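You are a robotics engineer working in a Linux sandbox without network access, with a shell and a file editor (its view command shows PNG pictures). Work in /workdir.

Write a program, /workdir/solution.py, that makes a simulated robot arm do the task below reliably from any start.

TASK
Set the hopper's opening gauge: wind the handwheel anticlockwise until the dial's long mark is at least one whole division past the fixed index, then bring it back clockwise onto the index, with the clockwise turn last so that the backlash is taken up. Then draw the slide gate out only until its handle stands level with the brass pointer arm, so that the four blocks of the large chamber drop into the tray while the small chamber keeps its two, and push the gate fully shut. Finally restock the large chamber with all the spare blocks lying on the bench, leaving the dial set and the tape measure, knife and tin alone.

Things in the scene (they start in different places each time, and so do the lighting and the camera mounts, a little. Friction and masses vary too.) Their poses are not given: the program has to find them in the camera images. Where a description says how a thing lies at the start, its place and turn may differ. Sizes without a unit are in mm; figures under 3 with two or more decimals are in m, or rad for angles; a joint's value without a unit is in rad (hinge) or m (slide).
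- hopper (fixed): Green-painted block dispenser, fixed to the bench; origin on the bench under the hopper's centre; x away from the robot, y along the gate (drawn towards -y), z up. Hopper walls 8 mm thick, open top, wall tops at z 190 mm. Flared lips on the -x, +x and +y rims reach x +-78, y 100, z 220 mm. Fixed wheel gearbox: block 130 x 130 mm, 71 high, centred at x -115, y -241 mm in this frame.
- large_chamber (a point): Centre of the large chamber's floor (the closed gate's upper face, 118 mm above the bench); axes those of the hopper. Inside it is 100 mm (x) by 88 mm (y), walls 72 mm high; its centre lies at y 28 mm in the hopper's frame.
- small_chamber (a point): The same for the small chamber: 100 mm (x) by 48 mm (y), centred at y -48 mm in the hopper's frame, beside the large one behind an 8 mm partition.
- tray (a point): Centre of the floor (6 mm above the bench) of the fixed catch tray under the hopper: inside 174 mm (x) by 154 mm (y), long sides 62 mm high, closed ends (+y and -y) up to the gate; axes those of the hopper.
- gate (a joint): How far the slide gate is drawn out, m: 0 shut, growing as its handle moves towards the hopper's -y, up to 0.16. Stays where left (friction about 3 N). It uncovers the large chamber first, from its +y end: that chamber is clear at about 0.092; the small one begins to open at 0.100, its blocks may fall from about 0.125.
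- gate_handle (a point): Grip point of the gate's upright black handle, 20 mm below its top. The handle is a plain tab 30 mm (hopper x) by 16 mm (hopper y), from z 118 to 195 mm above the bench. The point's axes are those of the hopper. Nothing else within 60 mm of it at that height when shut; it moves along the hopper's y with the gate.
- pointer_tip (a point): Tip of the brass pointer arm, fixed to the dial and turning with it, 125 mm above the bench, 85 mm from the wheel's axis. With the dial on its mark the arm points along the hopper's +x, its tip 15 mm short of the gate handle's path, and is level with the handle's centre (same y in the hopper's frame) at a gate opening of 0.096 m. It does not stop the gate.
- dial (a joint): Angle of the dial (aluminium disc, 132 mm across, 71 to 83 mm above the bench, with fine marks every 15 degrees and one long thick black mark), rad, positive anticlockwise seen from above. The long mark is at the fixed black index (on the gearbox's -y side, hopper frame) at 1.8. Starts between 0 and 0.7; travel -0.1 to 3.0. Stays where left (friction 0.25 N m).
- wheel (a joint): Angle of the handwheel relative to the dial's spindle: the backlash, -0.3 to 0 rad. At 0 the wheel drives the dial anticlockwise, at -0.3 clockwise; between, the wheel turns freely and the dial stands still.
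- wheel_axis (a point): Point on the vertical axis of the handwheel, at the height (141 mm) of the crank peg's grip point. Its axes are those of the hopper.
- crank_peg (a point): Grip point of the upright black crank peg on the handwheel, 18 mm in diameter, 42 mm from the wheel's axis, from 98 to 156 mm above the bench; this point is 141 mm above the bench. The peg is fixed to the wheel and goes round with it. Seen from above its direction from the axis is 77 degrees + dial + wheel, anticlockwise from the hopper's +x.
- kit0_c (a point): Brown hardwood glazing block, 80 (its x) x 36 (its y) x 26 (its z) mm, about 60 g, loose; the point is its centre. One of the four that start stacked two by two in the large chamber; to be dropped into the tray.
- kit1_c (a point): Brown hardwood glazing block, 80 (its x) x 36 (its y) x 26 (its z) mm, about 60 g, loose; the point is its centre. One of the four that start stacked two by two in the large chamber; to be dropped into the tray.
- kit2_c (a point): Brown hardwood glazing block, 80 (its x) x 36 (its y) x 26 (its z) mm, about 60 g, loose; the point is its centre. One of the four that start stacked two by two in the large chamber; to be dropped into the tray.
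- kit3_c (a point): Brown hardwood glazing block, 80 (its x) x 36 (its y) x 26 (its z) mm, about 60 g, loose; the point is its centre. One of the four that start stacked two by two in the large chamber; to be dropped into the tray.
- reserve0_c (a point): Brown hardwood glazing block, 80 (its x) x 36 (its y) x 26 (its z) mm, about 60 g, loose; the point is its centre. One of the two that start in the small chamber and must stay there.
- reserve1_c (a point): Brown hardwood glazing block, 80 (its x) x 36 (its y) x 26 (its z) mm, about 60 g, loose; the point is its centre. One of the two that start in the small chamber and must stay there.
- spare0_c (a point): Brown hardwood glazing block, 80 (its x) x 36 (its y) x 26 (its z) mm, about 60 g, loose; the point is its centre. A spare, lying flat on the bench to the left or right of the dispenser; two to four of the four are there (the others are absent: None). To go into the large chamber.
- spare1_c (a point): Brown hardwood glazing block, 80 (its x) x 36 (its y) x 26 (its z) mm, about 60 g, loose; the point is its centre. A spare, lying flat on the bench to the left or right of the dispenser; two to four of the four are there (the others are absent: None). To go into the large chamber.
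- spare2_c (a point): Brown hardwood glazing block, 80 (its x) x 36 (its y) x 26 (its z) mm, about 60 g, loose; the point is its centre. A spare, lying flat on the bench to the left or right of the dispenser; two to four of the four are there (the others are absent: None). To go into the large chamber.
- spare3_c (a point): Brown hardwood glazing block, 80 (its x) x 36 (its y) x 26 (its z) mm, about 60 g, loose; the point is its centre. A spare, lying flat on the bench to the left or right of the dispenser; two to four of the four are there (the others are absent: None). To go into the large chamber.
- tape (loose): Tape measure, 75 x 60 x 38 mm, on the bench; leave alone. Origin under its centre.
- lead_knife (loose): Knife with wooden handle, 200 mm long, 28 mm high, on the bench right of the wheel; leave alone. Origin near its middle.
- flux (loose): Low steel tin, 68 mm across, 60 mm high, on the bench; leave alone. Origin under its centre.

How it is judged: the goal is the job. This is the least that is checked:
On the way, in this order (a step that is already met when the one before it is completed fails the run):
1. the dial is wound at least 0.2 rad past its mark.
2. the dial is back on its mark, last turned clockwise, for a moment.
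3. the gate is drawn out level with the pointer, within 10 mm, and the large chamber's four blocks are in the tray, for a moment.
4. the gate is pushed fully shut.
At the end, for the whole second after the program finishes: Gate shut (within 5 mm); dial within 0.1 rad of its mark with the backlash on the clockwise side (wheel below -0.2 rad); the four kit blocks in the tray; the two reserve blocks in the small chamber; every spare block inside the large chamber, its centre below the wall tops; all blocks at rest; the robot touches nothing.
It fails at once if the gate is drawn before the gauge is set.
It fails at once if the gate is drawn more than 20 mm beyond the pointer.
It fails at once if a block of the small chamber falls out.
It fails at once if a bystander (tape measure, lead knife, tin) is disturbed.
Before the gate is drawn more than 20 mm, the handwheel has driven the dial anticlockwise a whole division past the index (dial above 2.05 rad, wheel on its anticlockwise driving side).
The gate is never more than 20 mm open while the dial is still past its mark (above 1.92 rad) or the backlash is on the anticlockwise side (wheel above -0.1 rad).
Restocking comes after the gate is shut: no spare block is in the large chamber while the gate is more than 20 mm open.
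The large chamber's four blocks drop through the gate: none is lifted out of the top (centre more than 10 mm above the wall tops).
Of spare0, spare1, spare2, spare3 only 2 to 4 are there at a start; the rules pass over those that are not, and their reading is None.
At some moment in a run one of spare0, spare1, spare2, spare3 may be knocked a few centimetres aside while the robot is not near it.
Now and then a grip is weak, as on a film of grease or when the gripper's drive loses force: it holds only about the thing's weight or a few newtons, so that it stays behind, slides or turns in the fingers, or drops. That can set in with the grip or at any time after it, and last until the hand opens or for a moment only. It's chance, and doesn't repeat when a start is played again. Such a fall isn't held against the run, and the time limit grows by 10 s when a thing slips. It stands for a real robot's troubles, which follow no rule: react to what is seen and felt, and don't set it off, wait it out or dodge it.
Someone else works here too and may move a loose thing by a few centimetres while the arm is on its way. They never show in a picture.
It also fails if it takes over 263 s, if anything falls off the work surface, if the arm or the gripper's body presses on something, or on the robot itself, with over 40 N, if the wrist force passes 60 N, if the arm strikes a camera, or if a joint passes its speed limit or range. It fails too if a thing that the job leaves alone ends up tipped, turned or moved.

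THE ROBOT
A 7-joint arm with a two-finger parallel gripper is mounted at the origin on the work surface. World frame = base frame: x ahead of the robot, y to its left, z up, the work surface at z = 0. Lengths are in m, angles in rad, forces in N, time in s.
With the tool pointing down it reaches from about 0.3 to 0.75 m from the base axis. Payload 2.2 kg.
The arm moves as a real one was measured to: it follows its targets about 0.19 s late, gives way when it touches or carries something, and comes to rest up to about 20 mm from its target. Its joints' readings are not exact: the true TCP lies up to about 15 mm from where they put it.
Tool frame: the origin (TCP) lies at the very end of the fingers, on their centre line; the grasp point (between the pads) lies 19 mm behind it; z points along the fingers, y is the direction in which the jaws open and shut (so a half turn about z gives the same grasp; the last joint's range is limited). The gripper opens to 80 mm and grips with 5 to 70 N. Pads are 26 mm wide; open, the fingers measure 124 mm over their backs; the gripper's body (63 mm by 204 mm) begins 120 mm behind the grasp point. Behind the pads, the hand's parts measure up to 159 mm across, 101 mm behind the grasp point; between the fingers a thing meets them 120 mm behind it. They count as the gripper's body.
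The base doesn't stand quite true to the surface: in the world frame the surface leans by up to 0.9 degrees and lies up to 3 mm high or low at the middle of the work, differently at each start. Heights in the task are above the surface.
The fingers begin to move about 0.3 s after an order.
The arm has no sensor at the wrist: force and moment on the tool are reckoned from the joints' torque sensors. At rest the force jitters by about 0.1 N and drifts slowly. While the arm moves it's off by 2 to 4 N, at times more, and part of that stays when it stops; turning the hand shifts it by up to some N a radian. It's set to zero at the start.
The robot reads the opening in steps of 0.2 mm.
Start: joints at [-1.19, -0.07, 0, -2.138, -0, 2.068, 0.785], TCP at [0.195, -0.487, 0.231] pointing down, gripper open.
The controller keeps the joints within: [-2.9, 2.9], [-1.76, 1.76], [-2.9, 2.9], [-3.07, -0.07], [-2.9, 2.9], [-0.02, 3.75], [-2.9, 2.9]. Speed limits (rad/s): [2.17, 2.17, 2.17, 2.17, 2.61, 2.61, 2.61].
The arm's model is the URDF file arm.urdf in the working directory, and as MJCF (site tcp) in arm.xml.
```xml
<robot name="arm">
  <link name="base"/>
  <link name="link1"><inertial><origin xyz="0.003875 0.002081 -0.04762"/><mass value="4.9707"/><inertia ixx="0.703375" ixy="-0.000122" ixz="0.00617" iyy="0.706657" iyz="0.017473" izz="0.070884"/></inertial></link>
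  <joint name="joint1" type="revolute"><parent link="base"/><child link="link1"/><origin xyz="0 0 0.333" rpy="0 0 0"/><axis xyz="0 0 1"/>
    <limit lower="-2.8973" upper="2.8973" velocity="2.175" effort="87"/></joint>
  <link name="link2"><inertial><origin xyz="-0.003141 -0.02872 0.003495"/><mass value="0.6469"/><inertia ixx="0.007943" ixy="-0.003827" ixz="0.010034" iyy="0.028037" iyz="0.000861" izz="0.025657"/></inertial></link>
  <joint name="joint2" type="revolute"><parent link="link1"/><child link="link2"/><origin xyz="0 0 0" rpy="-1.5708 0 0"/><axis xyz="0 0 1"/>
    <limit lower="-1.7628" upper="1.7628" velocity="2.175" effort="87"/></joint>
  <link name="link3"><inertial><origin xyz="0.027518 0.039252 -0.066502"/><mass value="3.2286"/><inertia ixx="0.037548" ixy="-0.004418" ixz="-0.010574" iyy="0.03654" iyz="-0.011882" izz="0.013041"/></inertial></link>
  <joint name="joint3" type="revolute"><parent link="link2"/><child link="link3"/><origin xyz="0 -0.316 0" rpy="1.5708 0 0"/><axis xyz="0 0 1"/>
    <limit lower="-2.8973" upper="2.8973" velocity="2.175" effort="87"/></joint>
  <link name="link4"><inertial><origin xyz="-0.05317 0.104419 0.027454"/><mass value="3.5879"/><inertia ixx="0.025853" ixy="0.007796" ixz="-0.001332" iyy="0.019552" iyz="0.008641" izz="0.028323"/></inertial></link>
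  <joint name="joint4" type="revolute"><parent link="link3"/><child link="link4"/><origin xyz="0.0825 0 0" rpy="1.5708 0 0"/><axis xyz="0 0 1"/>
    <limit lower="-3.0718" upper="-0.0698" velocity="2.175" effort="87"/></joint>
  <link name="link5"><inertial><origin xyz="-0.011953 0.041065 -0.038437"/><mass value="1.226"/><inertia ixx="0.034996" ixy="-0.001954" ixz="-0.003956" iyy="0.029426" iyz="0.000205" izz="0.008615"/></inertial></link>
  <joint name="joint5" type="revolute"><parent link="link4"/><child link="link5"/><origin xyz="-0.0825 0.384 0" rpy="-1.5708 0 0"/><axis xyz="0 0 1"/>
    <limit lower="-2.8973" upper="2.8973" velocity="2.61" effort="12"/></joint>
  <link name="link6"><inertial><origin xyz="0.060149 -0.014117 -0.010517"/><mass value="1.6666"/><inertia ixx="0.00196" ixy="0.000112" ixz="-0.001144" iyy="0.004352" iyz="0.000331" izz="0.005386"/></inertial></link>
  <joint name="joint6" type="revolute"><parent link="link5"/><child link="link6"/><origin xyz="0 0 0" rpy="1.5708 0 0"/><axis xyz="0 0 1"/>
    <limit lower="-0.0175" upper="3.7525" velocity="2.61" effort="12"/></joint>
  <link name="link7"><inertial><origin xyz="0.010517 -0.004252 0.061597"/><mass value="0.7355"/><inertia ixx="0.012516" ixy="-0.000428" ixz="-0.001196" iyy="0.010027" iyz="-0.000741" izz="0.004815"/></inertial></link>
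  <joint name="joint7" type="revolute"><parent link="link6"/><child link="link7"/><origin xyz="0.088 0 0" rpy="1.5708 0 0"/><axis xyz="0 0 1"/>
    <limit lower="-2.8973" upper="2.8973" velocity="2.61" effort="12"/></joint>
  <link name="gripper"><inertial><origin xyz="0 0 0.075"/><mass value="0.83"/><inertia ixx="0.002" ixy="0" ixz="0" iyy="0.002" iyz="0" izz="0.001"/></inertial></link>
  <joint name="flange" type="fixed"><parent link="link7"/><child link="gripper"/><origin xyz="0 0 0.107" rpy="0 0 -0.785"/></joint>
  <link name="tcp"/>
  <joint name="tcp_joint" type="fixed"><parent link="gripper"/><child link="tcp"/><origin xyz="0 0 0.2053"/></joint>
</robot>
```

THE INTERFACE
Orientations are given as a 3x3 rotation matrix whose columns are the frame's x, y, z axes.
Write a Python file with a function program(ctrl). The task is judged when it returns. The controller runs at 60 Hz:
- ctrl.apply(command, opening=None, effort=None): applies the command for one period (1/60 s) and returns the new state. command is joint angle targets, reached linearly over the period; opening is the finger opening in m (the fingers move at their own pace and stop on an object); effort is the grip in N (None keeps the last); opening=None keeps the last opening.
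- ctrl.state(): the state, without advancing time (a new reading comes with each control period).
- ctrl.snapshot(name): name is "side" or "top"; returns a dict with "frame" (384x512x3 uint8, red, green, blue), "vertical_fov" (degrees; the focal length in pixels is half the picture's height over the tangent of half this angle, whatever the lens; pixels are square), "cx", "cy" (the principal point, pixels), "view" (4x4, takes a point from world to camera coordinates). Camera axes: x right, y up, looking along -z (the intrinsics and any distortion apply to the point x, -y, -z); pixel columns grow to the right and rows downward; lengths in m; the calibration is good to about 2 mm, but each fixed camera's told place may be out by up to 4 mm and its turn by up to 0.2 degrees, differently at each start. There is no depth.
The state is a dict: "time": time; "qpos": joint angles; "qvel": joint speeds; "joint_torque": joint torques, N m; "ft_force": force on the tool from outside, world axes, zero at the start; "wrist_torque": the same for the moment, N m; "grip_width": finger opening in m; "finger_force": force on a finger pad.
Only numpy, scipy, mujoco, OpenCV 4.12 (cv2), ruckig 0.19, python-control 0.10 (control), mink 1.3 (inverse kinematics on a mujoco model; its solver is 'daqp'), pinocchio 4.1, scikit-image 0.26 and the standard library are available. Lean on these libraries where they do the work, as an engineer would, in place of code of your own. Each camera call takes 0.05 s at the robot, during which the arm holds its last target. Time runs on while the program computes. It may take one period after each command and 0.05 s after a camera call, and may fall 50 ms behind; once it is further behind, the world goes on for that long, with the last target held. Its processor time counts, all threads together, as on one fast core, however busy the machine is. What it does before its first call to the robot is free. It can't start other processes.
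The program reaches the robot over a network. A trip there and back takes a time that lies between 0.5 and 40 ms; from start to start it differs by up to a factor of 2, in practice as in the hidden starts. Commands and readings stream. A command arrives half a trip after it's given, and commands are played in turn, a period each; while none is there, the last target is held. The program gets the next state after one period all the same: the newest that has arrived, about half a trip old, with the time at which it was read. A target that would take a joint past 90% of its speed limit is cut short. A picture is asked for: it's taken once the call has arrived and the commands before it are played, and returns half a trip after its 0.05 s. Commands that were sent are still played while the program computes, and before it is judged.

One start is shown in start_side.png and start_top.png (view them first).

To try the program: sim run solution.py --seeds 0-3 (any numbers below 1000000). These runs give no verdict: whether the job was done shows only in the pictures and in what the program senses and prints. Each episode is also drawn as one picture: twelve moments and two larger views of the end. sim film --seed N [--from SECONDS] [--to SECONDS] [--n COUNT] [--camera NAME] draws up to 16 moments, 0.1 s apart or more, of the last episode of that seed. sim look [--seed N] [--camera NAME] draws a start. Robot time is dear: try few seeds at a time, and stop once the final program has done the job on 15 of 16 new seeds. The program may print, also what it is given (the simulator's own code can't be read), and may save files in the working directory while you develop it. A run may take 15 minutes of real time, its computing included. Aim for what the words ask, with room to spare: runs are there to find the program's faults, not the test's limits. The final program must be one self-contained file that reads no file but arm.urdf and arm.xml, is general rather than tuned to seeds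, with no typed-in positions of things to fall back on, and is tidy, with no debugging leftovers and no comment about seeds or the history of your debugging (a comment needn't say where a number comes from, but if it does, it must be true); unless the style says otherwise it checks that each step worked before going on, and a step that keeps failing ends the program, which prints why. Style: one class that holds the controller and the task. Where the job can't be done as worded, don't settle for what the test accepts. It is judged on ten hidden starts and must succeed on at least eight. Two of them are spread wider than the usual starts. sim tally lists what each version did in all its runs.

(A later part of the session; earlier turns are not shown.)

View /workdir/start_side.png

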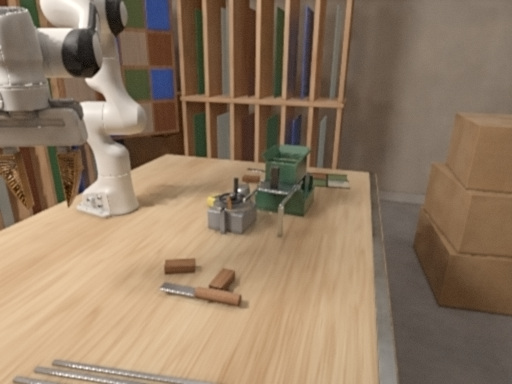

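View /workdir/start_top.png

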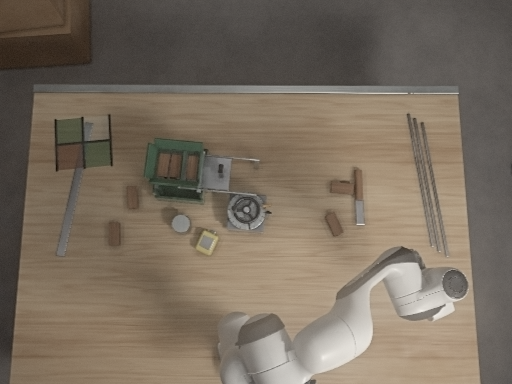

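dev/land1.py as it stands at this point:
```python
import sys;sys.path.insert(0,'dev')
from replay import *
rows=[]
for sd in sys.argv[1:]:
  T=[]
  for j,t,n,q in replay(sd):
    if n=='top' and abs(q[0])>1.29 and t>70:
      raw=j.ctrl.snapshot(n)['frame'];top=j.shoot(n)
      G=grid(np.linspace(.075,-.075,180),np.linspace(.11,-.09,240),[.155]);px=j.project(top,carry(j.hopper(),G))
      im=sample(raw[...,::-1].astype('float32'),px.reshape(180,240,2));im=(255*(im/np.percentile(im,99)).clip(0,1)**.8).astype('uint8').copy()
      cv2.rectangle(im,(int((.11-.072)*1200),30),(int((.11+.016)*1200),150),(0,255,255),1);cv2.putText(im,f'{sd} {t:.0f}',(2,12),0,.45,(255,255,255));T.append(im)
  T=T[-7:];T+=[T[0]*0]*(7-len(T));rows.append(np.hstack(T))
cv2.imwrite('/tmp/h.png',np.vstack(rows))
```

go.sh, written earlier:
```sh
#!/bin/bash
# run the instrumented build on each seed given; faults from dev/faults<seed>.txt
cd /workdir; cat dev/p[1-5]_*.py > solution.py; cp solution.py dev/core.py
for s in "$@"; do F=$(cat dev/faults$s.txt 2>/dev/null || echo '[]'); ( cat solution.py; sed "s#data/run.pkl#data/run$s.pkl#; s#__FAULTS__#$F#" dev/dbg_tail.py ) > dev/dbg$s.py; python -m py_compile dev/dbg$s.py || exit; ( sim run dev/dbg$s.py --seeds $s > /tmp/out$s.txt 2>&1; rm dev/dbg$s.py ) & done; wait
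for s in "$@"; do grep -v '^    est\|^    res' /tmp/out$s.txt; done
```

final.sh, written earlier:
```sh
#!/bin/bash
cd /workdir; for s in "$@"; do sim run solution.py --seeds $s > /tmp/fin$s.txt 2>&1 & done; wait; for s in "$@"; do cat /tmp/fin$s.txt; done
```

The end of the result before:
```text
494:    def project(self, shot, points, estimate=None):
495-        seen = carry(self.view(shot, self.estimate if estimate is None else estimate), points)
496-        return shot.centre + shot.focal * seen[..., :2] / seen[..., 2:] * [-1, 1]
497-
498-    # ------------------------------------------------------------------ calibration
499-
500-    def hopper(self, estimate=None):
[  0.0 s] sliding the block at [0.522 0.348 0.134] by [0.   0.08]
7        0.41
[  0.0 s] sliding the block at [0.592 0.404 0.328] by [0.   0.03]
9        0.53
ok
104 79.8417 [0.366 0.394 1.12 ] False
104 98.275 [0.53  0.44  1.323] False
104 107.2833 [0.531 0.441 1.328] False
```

```bash
cd /workdir && dev/final.sh 200 201 202 203
```

```text
seed 200: ran (131.89 s, 1.23 s of it while the program computed)
  peaks (forces smoothed over 0.04 s; joint_speed as a share of its limit): {'wrist_N': 9.97, 'joint_speed': 0.57}
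  printed:
    [ 39.6 s] hopper at [ 0.656  0.18  -0.056], 3 spares
    [ 39.6 s] dial at 0.293, wheel at -0.16
    [ 55.1 s] wheel wound to [2.324 1.473]
    [ 58.1 s] dial at 1.801, wheel at -0.25
    [ 68.1 s] gate drawn 95.3 mm, pointer at 95.9 mm
    [ 76.5 s] gate -0.5 mm open, large chamber 0% covered
    [ 76.5 s] 3 of 3 spares on the bench
    [ 76.5 s] taking the block at [0.495 0.368 1.411]
    [ 94.0 s] 2 of 3 spares on the bench
    [ 94.0 s] taking the block at [ 0.368 -0.453  0.711]
    [113.0 s] 1 of 3 spares on the bench
    [113.0 s] taking the block at [ 0.577 -0.313  0.039]
    [130.3 s] 0 of 3 spares on the bench
    [130.3 s] done: dial at 1.801, gate -0.5 mm open
seed 200 drawn, picture: /workdir/pics/film_70_200.png
1 run
seed 201: ran (142.97 s, 1.6 s of it while the program computed)
  peaks (forces smoothed over 0.04 s; joint_speed as a share of its limit): {'wrist_N': 11.12, 'joint_speed': 0.58}; upsets: ['spare1 knocked at 10.1 s']
  printed:
    [ 39.8 s] hopper at [0.628 0.022 0.074], 3 spares
    [ 39.8 s] dial at 0.381, wheel at -0.09
    [ 54.1 s] wheel wound to [2.328 1.472]
    [ 57.4 s] dial at 1.812, wheel at -0.34
    [ 67.7 s] gate drawn 95.5 mm, pointer at 95.0 mm
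    [ 76.3 s] gate 0.0 mm open, large chamber 0% covered
    [ 76.3 s] 3 of 3 spares on the bench
    [ 76.3 s] taking the block at [0.416 0.235 0.663]
    [ 84.8 s] the grip is weak
    [ 88.4 s] 3 of 3 spares on the bench
    [ 88.4 s] taking the block at [0.417 0.24  0.694]
    [105.5 s] 2 of 3 spares on the bench
    [105.5 s] taking the block at [0.474 0.398 0.762]
    [123.3 s] 1 of 3 spares on the bench
    [123.3 s] taking the block at [ 0.588 -0.41   2.029]
    [141.4 s] 0 of 3 spares on the bench
    [141.4 s] done: dial at 1.813, gate 0.0 mm open
seed 201 drawn, picture: /workdir/pics/film_72_201.png
1 run
seed 202: ran (112.24 s, 1.03 s of it while the program computed)
  peaks (forces smoothed over 0.04 s; joint_speed as a share of its limit): {'wrist_N': 11.72, 'joint_speed': 0.58}; upsets: ['spare2 knocked at 31.5 s']
  printed:
    [ 39.7 s] hopper at [0.573 0.077 0.103], 2 spares
    [ 39.7 s] dial at 0.120, wheel at -0.15
    [ 54.3 s] wheel wound to [2.325 1.475]
    [ 57.5 s] dial at 1.787, wheel at -0.26
    [ 67.6 s] gate drawn 97.1 mm, pointer at 97.1 mm
    [ 76.0 s] gate 0.5 mm open, large chamber 0% covered
    [ 76.0 s] 2 of 2 spares on the bench
    [ 76.0 s] taking the block at [ 0.488  0.354 -0.013]
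    [ 92.7 s] 1 of 2 spares on the bench
    [ 92.7 s] taking the block at [ 0.515 -0.286  2.406]
    [110.7 s] 0 of 2 spares on the bench
    [110.7 s] done: dial at 1.787, gate 1.0 mm open
seed 202 drawn, picture: /workdir/pics/film_71_202.png
1 run
seed 203: ran (179.41 s, 1.77 s of it while the program computed)
  peaks (forces smoothed over 0.04 s; joint_speed as a share of its limit): {'wrist_N': 12.28, 'joint_speed': 0.6}; upsets: ['spare3 knocked at 13.7 s', 'spare0 was moved 23 mm at 116.8 s']
  printed:
    [ 39.3 s] hopper at [ 0.545  0.038 -0.044], 4 spares
    [ 39.3 s] dial at 0.530, wheel at -0.12
    [ 53.6 s] wheel wound to [2.326 1.473]
    [ 56.9 s] dial at 1.783, wheel at -0.32
    [ 66.9 s] gate drawn 97.7 mm, pointer at 97.5 mm
    [ 75.5 s] gate 0.5 mm open, large chamber 0% covered
    [ 75.5 s] 4 of 4 spares on the bench
    [ 75.5 s] taking the block at [0.535 0.27  2.063]
    [ 93.5 s] 3 of 4 spares on the bench
    [ 93.5 s] taking the block at [0.414 0.328 2.923]
    [113.6 s] 2 of 4 spares on the bench
    [113.6 s] taking the block at [ 0.58  -0.419  0.851]
    [117.4 s] the block seems to have been moved
    [120.3 s] 2 of 4 spares on the bench
    [120.3 s] taking the block at [ 0.365 -0.402  1.55 ]
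    [138.9 s] 1 of 4 spares on the bench
    [138.9 s] taking the block at [ 0.568 -0.399  0.867]
    [148.7 s] the grip is weak
    [148.7 s] laying the block down to take it afresh
    [158.6 s] 1 of 4 spares on the bench
    [158.6 s] taking the block at [ 0.454 -0.552  0.708]
    [177.8 s] 0 of 4 spares on the bench
    [177.8 s] done: dial at 1.781, gate 0.5 mm open
seed 203 drawn, picture: /workdir/pics/film_69_203.png
1 run
```

View /workdir/pics/film_69_203.png

```bash
cd /workdir && dev/final.sh 204 205 206 207
```

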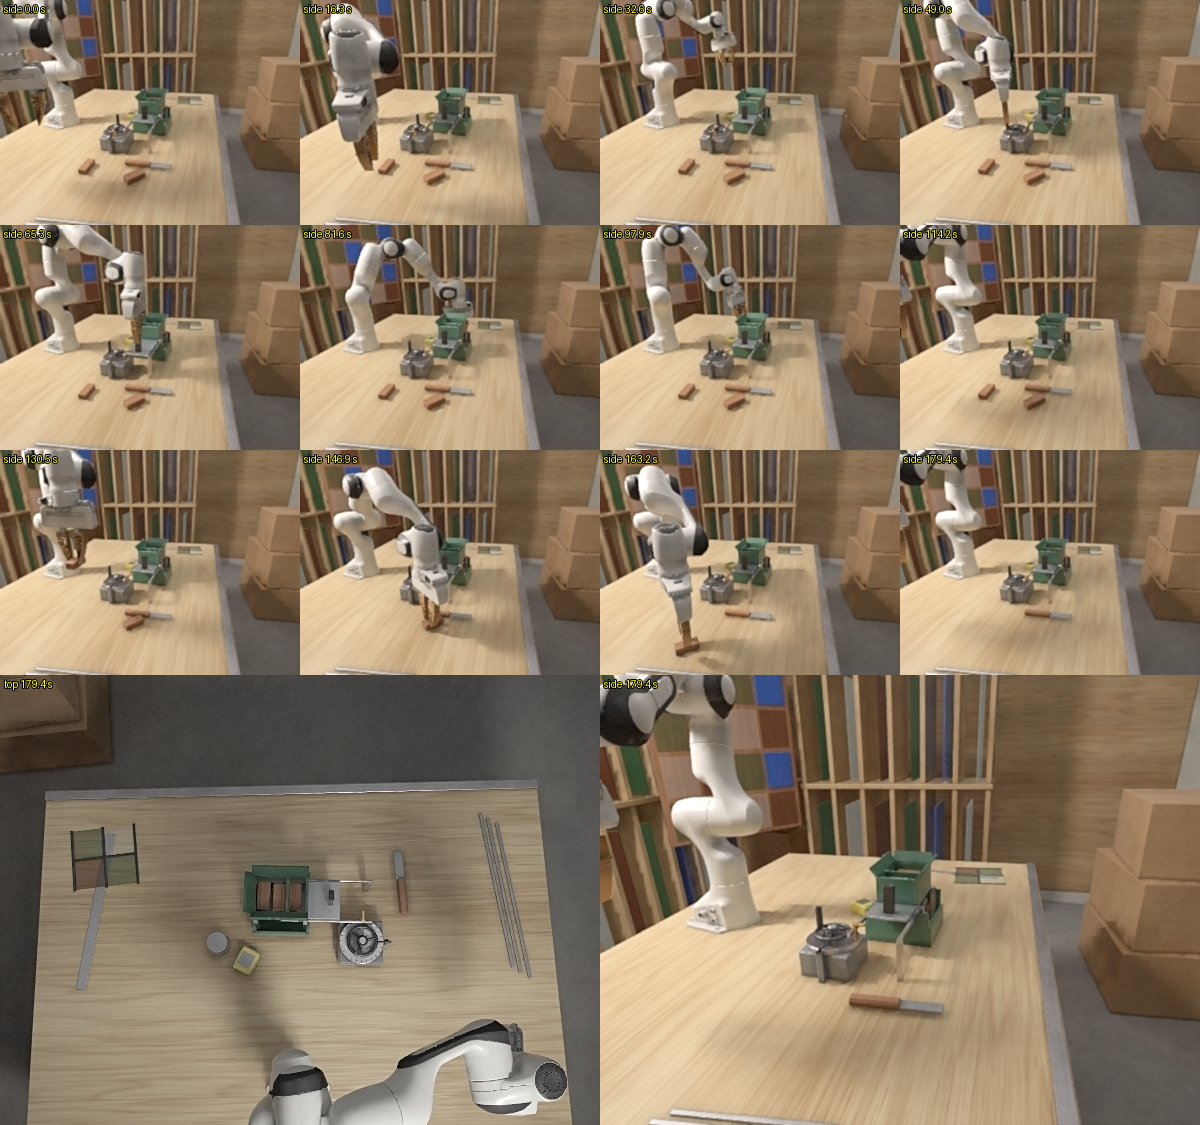

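```text
seed 204: ran (168.79 s, 2.03 s of it while the program computed)
  peaks (forces smoothed over 0.04 s; joint_speed as a share of its limit): {'wrist_N': 11.18, 'joint_speed': 0.66}; upsets: ['spare0 knocked at 22.3 s']
  printed:
    [ 39.4 s] hopper at [ 0.619  0.258 -0.055], 4 spares
    [ 39.4 s] dial at 0.251, wheel at -0.04
    [ 56.0 s] wheel wound to [2.324 1.474]
    [ 59.0 s] dial at 1.778, wheel at -0.27
    [ 69.0 s] gate drawn 97.8 mm, pointer at 97.8 mm
    [ 77.4 s] gate 0.5 mm open, large chamber 0% covered
    [ 77.4 s] 4 of 4 spares on the bench
    [ 77.4 s] taking the block at [0.363 0.363 0.94 ]
    [ 96.2 s] 3 of 4 spares on the bench
    [ 96.2 s] taking the block at [ 0.626 -0.387  1.947]
    [114.7 s] 2 of 4 spares on the bench
    [114.7 s] taking the block at [ 0.518 -0.274  0.176]
    [132.5 s] 1 of 4 spares on the bench
    [132.5 s] sliding the block at [0.587 0.397 3.181] by [0.   0.08]
    [147.1 s] 1 of 4 spares on the bench
    [147.1 s] taking the block at [0.591 0.48  0.02 ]
    [167.2 s] 0 of 4 spares on the bench
    [167.2 s] done: dial at 1.778, gate 1.0 mm open
seed 204 drawn, picture: /workdir/pics/film_76_204.png
1 run
seed 205: ran (180.3 s, 2.19 s of it while the program computed)
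  peaks (forces smoothed over 0.04 s; joint_speed as a share of its limit): {'wrist_N': 11.06, 'joint_speed': 0.57}; upsets: ['spare0 knocked at 12.6 s', 'spare0 was moved 21 mm at 100.7 s']
  printed:
    [ 39.9 s] hopper at [ 0.644  0.208 -0.066], 4 spares
    [ 39.9 s] dial at 0.593, wheel at -0.18
    [ 56.1 s] wheel wound to [2.32  1.476]
    [ 59.1 s] dial at 1.789, wheel at -0.28
    [ 69.0 s] gate drawn 96.8 mm, pointer at 96.9 mm
    [ 77.4 s] gate -0.5 mm open, large chamber 0% covered
    [ 77.4 s] 4 of 4 spares on the bench
    [ 77.4 s] taking the block at [0.365 0.388 0.026]
    [ 96.9 s] 3 of 4 spares on the bench
    [ 96.9 s] taking the block at [ 0.503 -0.421  2.508]
    [115.0 s] 2 of 4 spares on the bench
    [115.0 s] taking the block at [ 0.642 -0.373  1.747]
    [124.4 s] the grip is weak
    [129.0 s] 3 of 4 spares on the bench
    [129.0 s] taking the block at [ 0.64  -0.371  1.75 ]
    [148.6 s] 1 of 4 spares on the bench
    [148.6 s] sliding the block at [0.473 0.297 1.941] by [0.02  0.035]
    [160.9 s] 1 of 4 spares on the bench
    [160.9 s] taking the block at [0.501 0.336 1.963]
    [178.7 s] 0 of 4 spares on the bench
    [178.7 s] stopped: a spare sticks out of the large chamber
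seed 205 drawn, picture: /workdir/pics/film_75_205.png
1 run
seed 206: ran (129.37 s, 1.29 s of it while the program computed)
  peaks (forces smoothed over 0.04 s; joint_speed as a share of its limit): {'wrist_N': 11.56, 'joint_speed': 0.57}; upsets: ['spare0 was moved 22 mm at 4.1 s', 'spare1 knocked at 56.1 s']
  printed:
    [ 40.0 s] hopper at [ 0.57   0.074 -0.008], 3 spares
    [ 40.0 s] dial at 0.674, wheel at -0.03
    [ 54.5 s] wheel wound to [2.327 1.477]
    [ 57.8 s] dial at 1.781, wheel at -0.27
    [ 67.7 s] gate drawn 98.5 mm, pointer at 97.6 mm
    [ 76.4 s] gate -1.0 mm open, large chamber 0% covered
    [ 76.4 s] 3 of 3 spares on the bench
    [ 76.4 s] taking the block at [0.507 0.261 1.04 ]
    [ 93.2 s] 2 of 3 spares on the bench
    [ 93.2 s] taking the block at [ 0.401 -0.42   0.412]
    [111.1 s] 1 of 3 spares on the bench
    [111.1 s] taking the block at [ 0.401 -0.317  2.656]
    [127.9 s] 0 of 3 spares on the bench
    [127.9 s] done: dial at 1.781, gate -1.0 mm open
seed 206 drawn, picture: /workdir/pics/film_73_206.png
1 run
seed 207: ran (144.5 s, 1.75 s of it while the program computed)
  peaks (forces smoothed over 0.04 s; joint_speed as a share of its limit): {'wrist_N': 11.11, 'joint_speed': 0.57}; upsets: ['spare0 was moved 16 mm at 34.5 s', 'spare2 knocked at 43.1 s']
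  printed:
    [ 39.6 s] hopper at [0.693 0.105 0.066], 4 spares
    [ 39.6 s] dial at 0.271, wheel at -0.22
    [ 55.4 s] wheel wound to [2.325 1.482]
    [ 58.6 s] dial at 1.780, wheel at -0.32
    [ 68.8 s] gate drawn 98.1 mm, pointer at 97.7 mm
    [ 77.4 s] gate -1.0 mm open, large chamber 0% covered
    [ 77.4 s] 4 of 4 spares on the bench
    [ 77.4 s] taking the block at [0.524 0.451 0.915]
    [ 94.2 s] 3 of 4 spares on the bench
    [ 94.2 s] taking the block at [ 0.522 -0.267  0.105]
    [111.6 s] 2 of 4 spares on the bench
    [111.6 s] taking the block at [ 0.567 -0.379  0.973]
    [120.0 s] the grip is weak
    [124.5 s] 2 of 4 spares on the bench
    [124.5 s] taking the block at [ 0.564 -0.377  0.987]
    [142.9 s] 1 of 4 spares on the bench
    [142.9 s] stopped: the block at [0.422 0.299] is hemmed in
seed 207 drawn, picture: /workdir/pics/film_74_207.png
1 run
```

View /workdir/pics/film_75_205.png

View /workdir/pics/film_74_207.png

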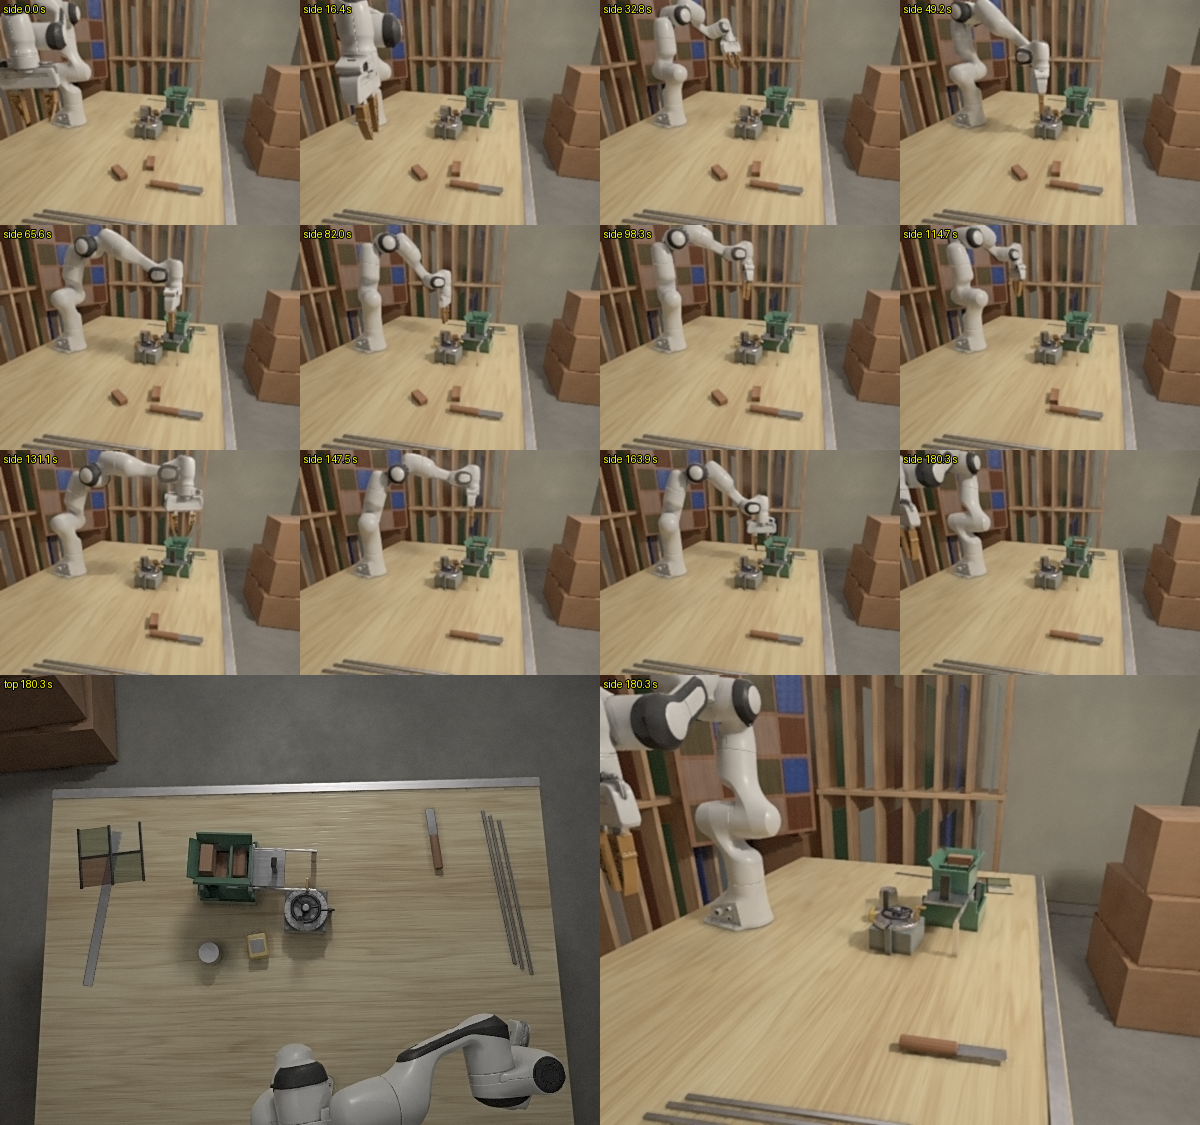

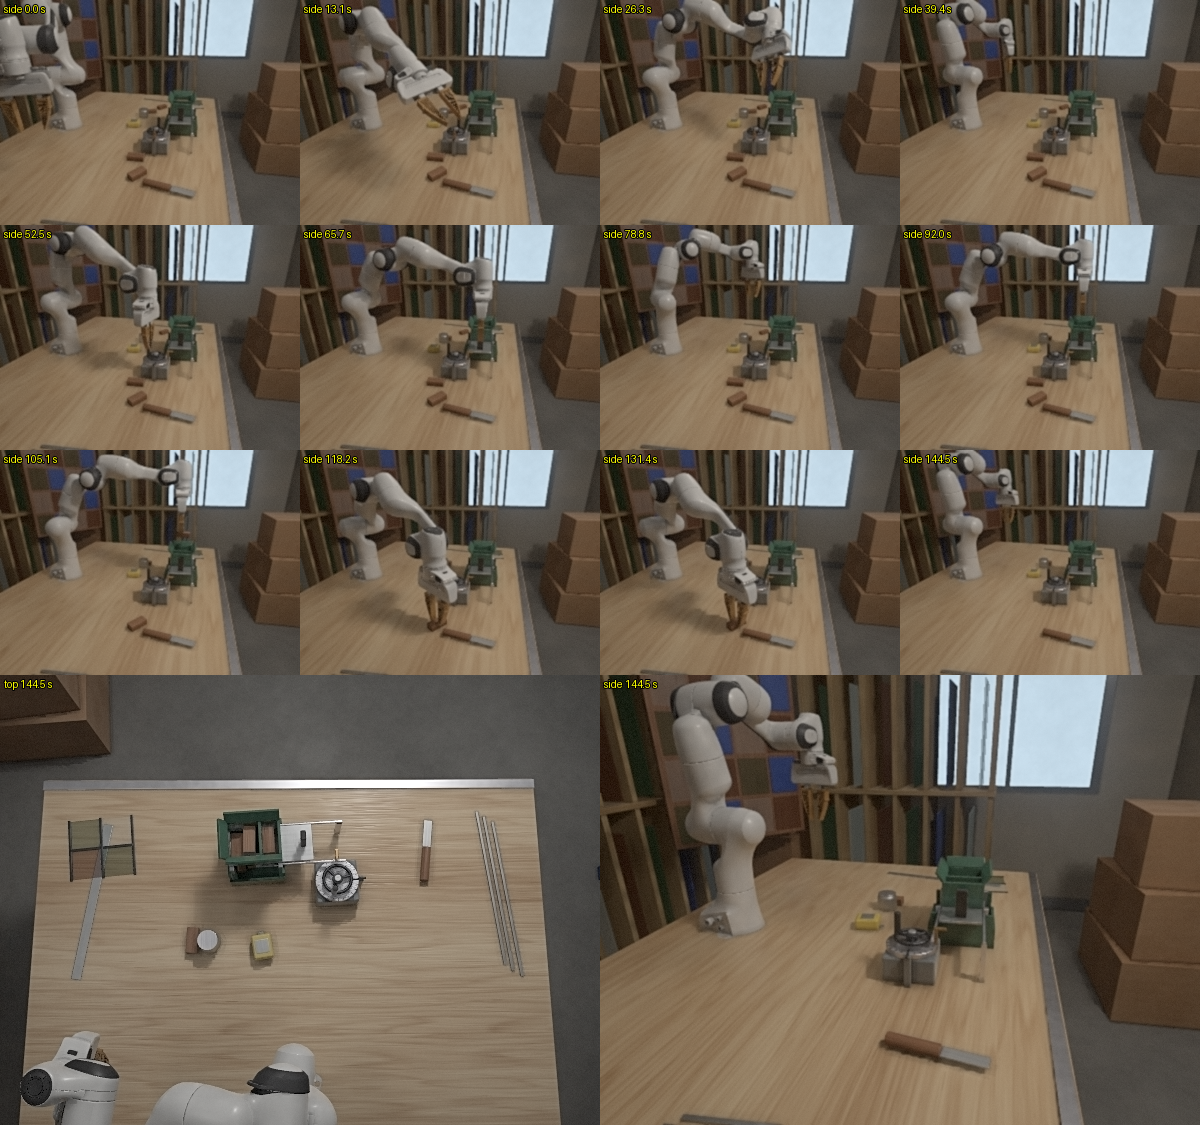

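```bash
cd /workdir && sim film --seed 205 --from 128.9 --to 129.0 --n 1 --camera top; sim film --seed 205 --from 179 --to 180 --n 1 --camera top; dev/go.sh 205 207; python dev/land1.py 205 207
```

View /tmp/h.png

```text
picture: /workdir/pics/part_4_205.png
picture: /workdir/pics/part_5_205.png
seed 205: ran (187.65 s, 2.23 s of it while the program computed)
  peaks (forces smoothed over 0.04 s; joint_speed as a share of its limit): {'wrist_N': 10.99, 'joint_speed': 0.57}; upsets: ['spare0 knocked at 12.6 s', 'spare0 was moved 21 mm at 97.6 s']
  printed:
    [ 39.9 s] hopper at [ 0.644  0.208 -0.065], 4 spares
    [ 39.9 s] dial at 0.592, wheel at -0.18
    [ 56.1 s] wheel wound to [2.321 1.478]
    [ 59.1 s] dial at 1.795, wheel at -0.28
    [ 69.1 s] gate drawn 96.7 mm, pointer at 96.4 mm
    [ 77.4 s] gate -0.5 mm open, large chamber 0% covered
    [ 77.4 s] 4 of 4 spares on the bench
    [ 77.4 s] taking the block at [0.365 0.387 0.031]
    [ 88.8 s]   in hand [ 4.2 -0.   4.1] 0.03
    [ 93.9 s] 3 of 4 spares on the bench
    [ 93.9 s] taking the block at [ 0.503 -0.421  2.515]
    [102.6 s] the grip is weak
    [107.2 s] 3 of 4 spares on the bench
    [107.2 s] taking the block at [ 0.642 -0.374  1.749]
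    [122.0 s]   in hand [ 3.4 -0.   5. ] 0.06
    [127.0 s] 3 of 4 spares on the bench
    [127.0 s] taking the block at [ 0.501 -0.42   2.543]
    [140.0 s]   in hand [ 2.7 -0.   4.2] 0.03
    [145.1 s] 1 of 4 spares on the bench
    [145.1 s] sliding the block at [0.473 0.297 1.939] by [0.02  0.035]
    [157.4 s] 1 of 4 spares on the bench
    [157.4 s] taking the block at [0.501 0.336 1.95 ]
    [164.7 s] the grip is weak
    [168.2 s] 1 of 4 spares on the bench
    [168.2 s] taking the block at [0.504 0.341 1.98 ]
    [180.4 s]   in hand [ 1.8 -0.   3.8] 0.04
    [186.1 s] 0 of 4 spares on the bench
    [186.1 s] done: dial at 1.795, gate -0.5 mm open
seed 205 drawn, picture: /workdir/pics/film_77_205.png
1 run
seed 207: ran (131.64 s, 1.67 s of it while the program computed)
  peaks (forces smoothed over 0.04 s; joint_speed as a share of its limit): {'wrist_N': 11.17, 'joint_speed': 0.57}; upsets: ['spare0 was moved 16 mm at 34.5 s', 'spare2 knocked at 43.1 s']
  printed:
    [ 39.6 s] hopper at [0.693 0.105 0.066], 4 spares
    [ 39.6 s] dial at 0.271, wheel at -0.22
    [ 55.3 s] wheel wound to [2.324 1.483]
    [ 58.5 s] dial at 1.783, wheel at -0.32
    [ 68.6 s] gate drawn 97.8 mm, pointer at 97.4 mm
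    [ 77.2 s] gate -1.0 mm open, large chamber 0% covered
    [ 77.2 s] 4 of 4 spares on the bench
    [ 77.2 s] taking the block at [0.525 0.451 0.921]
    [ 88.8 s]   in hand [ 1.4 -0.   3.7] 0.02
    [ 94.0 s] 3 of 4 spares on the bench
    [ 94.0 s] taking the block at [ 0.522 -0.267  0.099]
    [106.6 s]   in hand [-1.1 -0.   0.1] 0.00
    [111.7 s] 2 of 4 spares on the bench
    [111.7 s] taking the block at [ 0.567 -0.379  0.966]
    [124.8 s]   in hand [ 1.7 -0.   3.4] 0.04
    [130.0 s] 1 of 4 spares on the bench
    [130.0 s] stopped: the block at [0.422 0.299] is hemmed in
seed 207 drawn, picture: /workdir/pics/film_78_207.png
1 run
```

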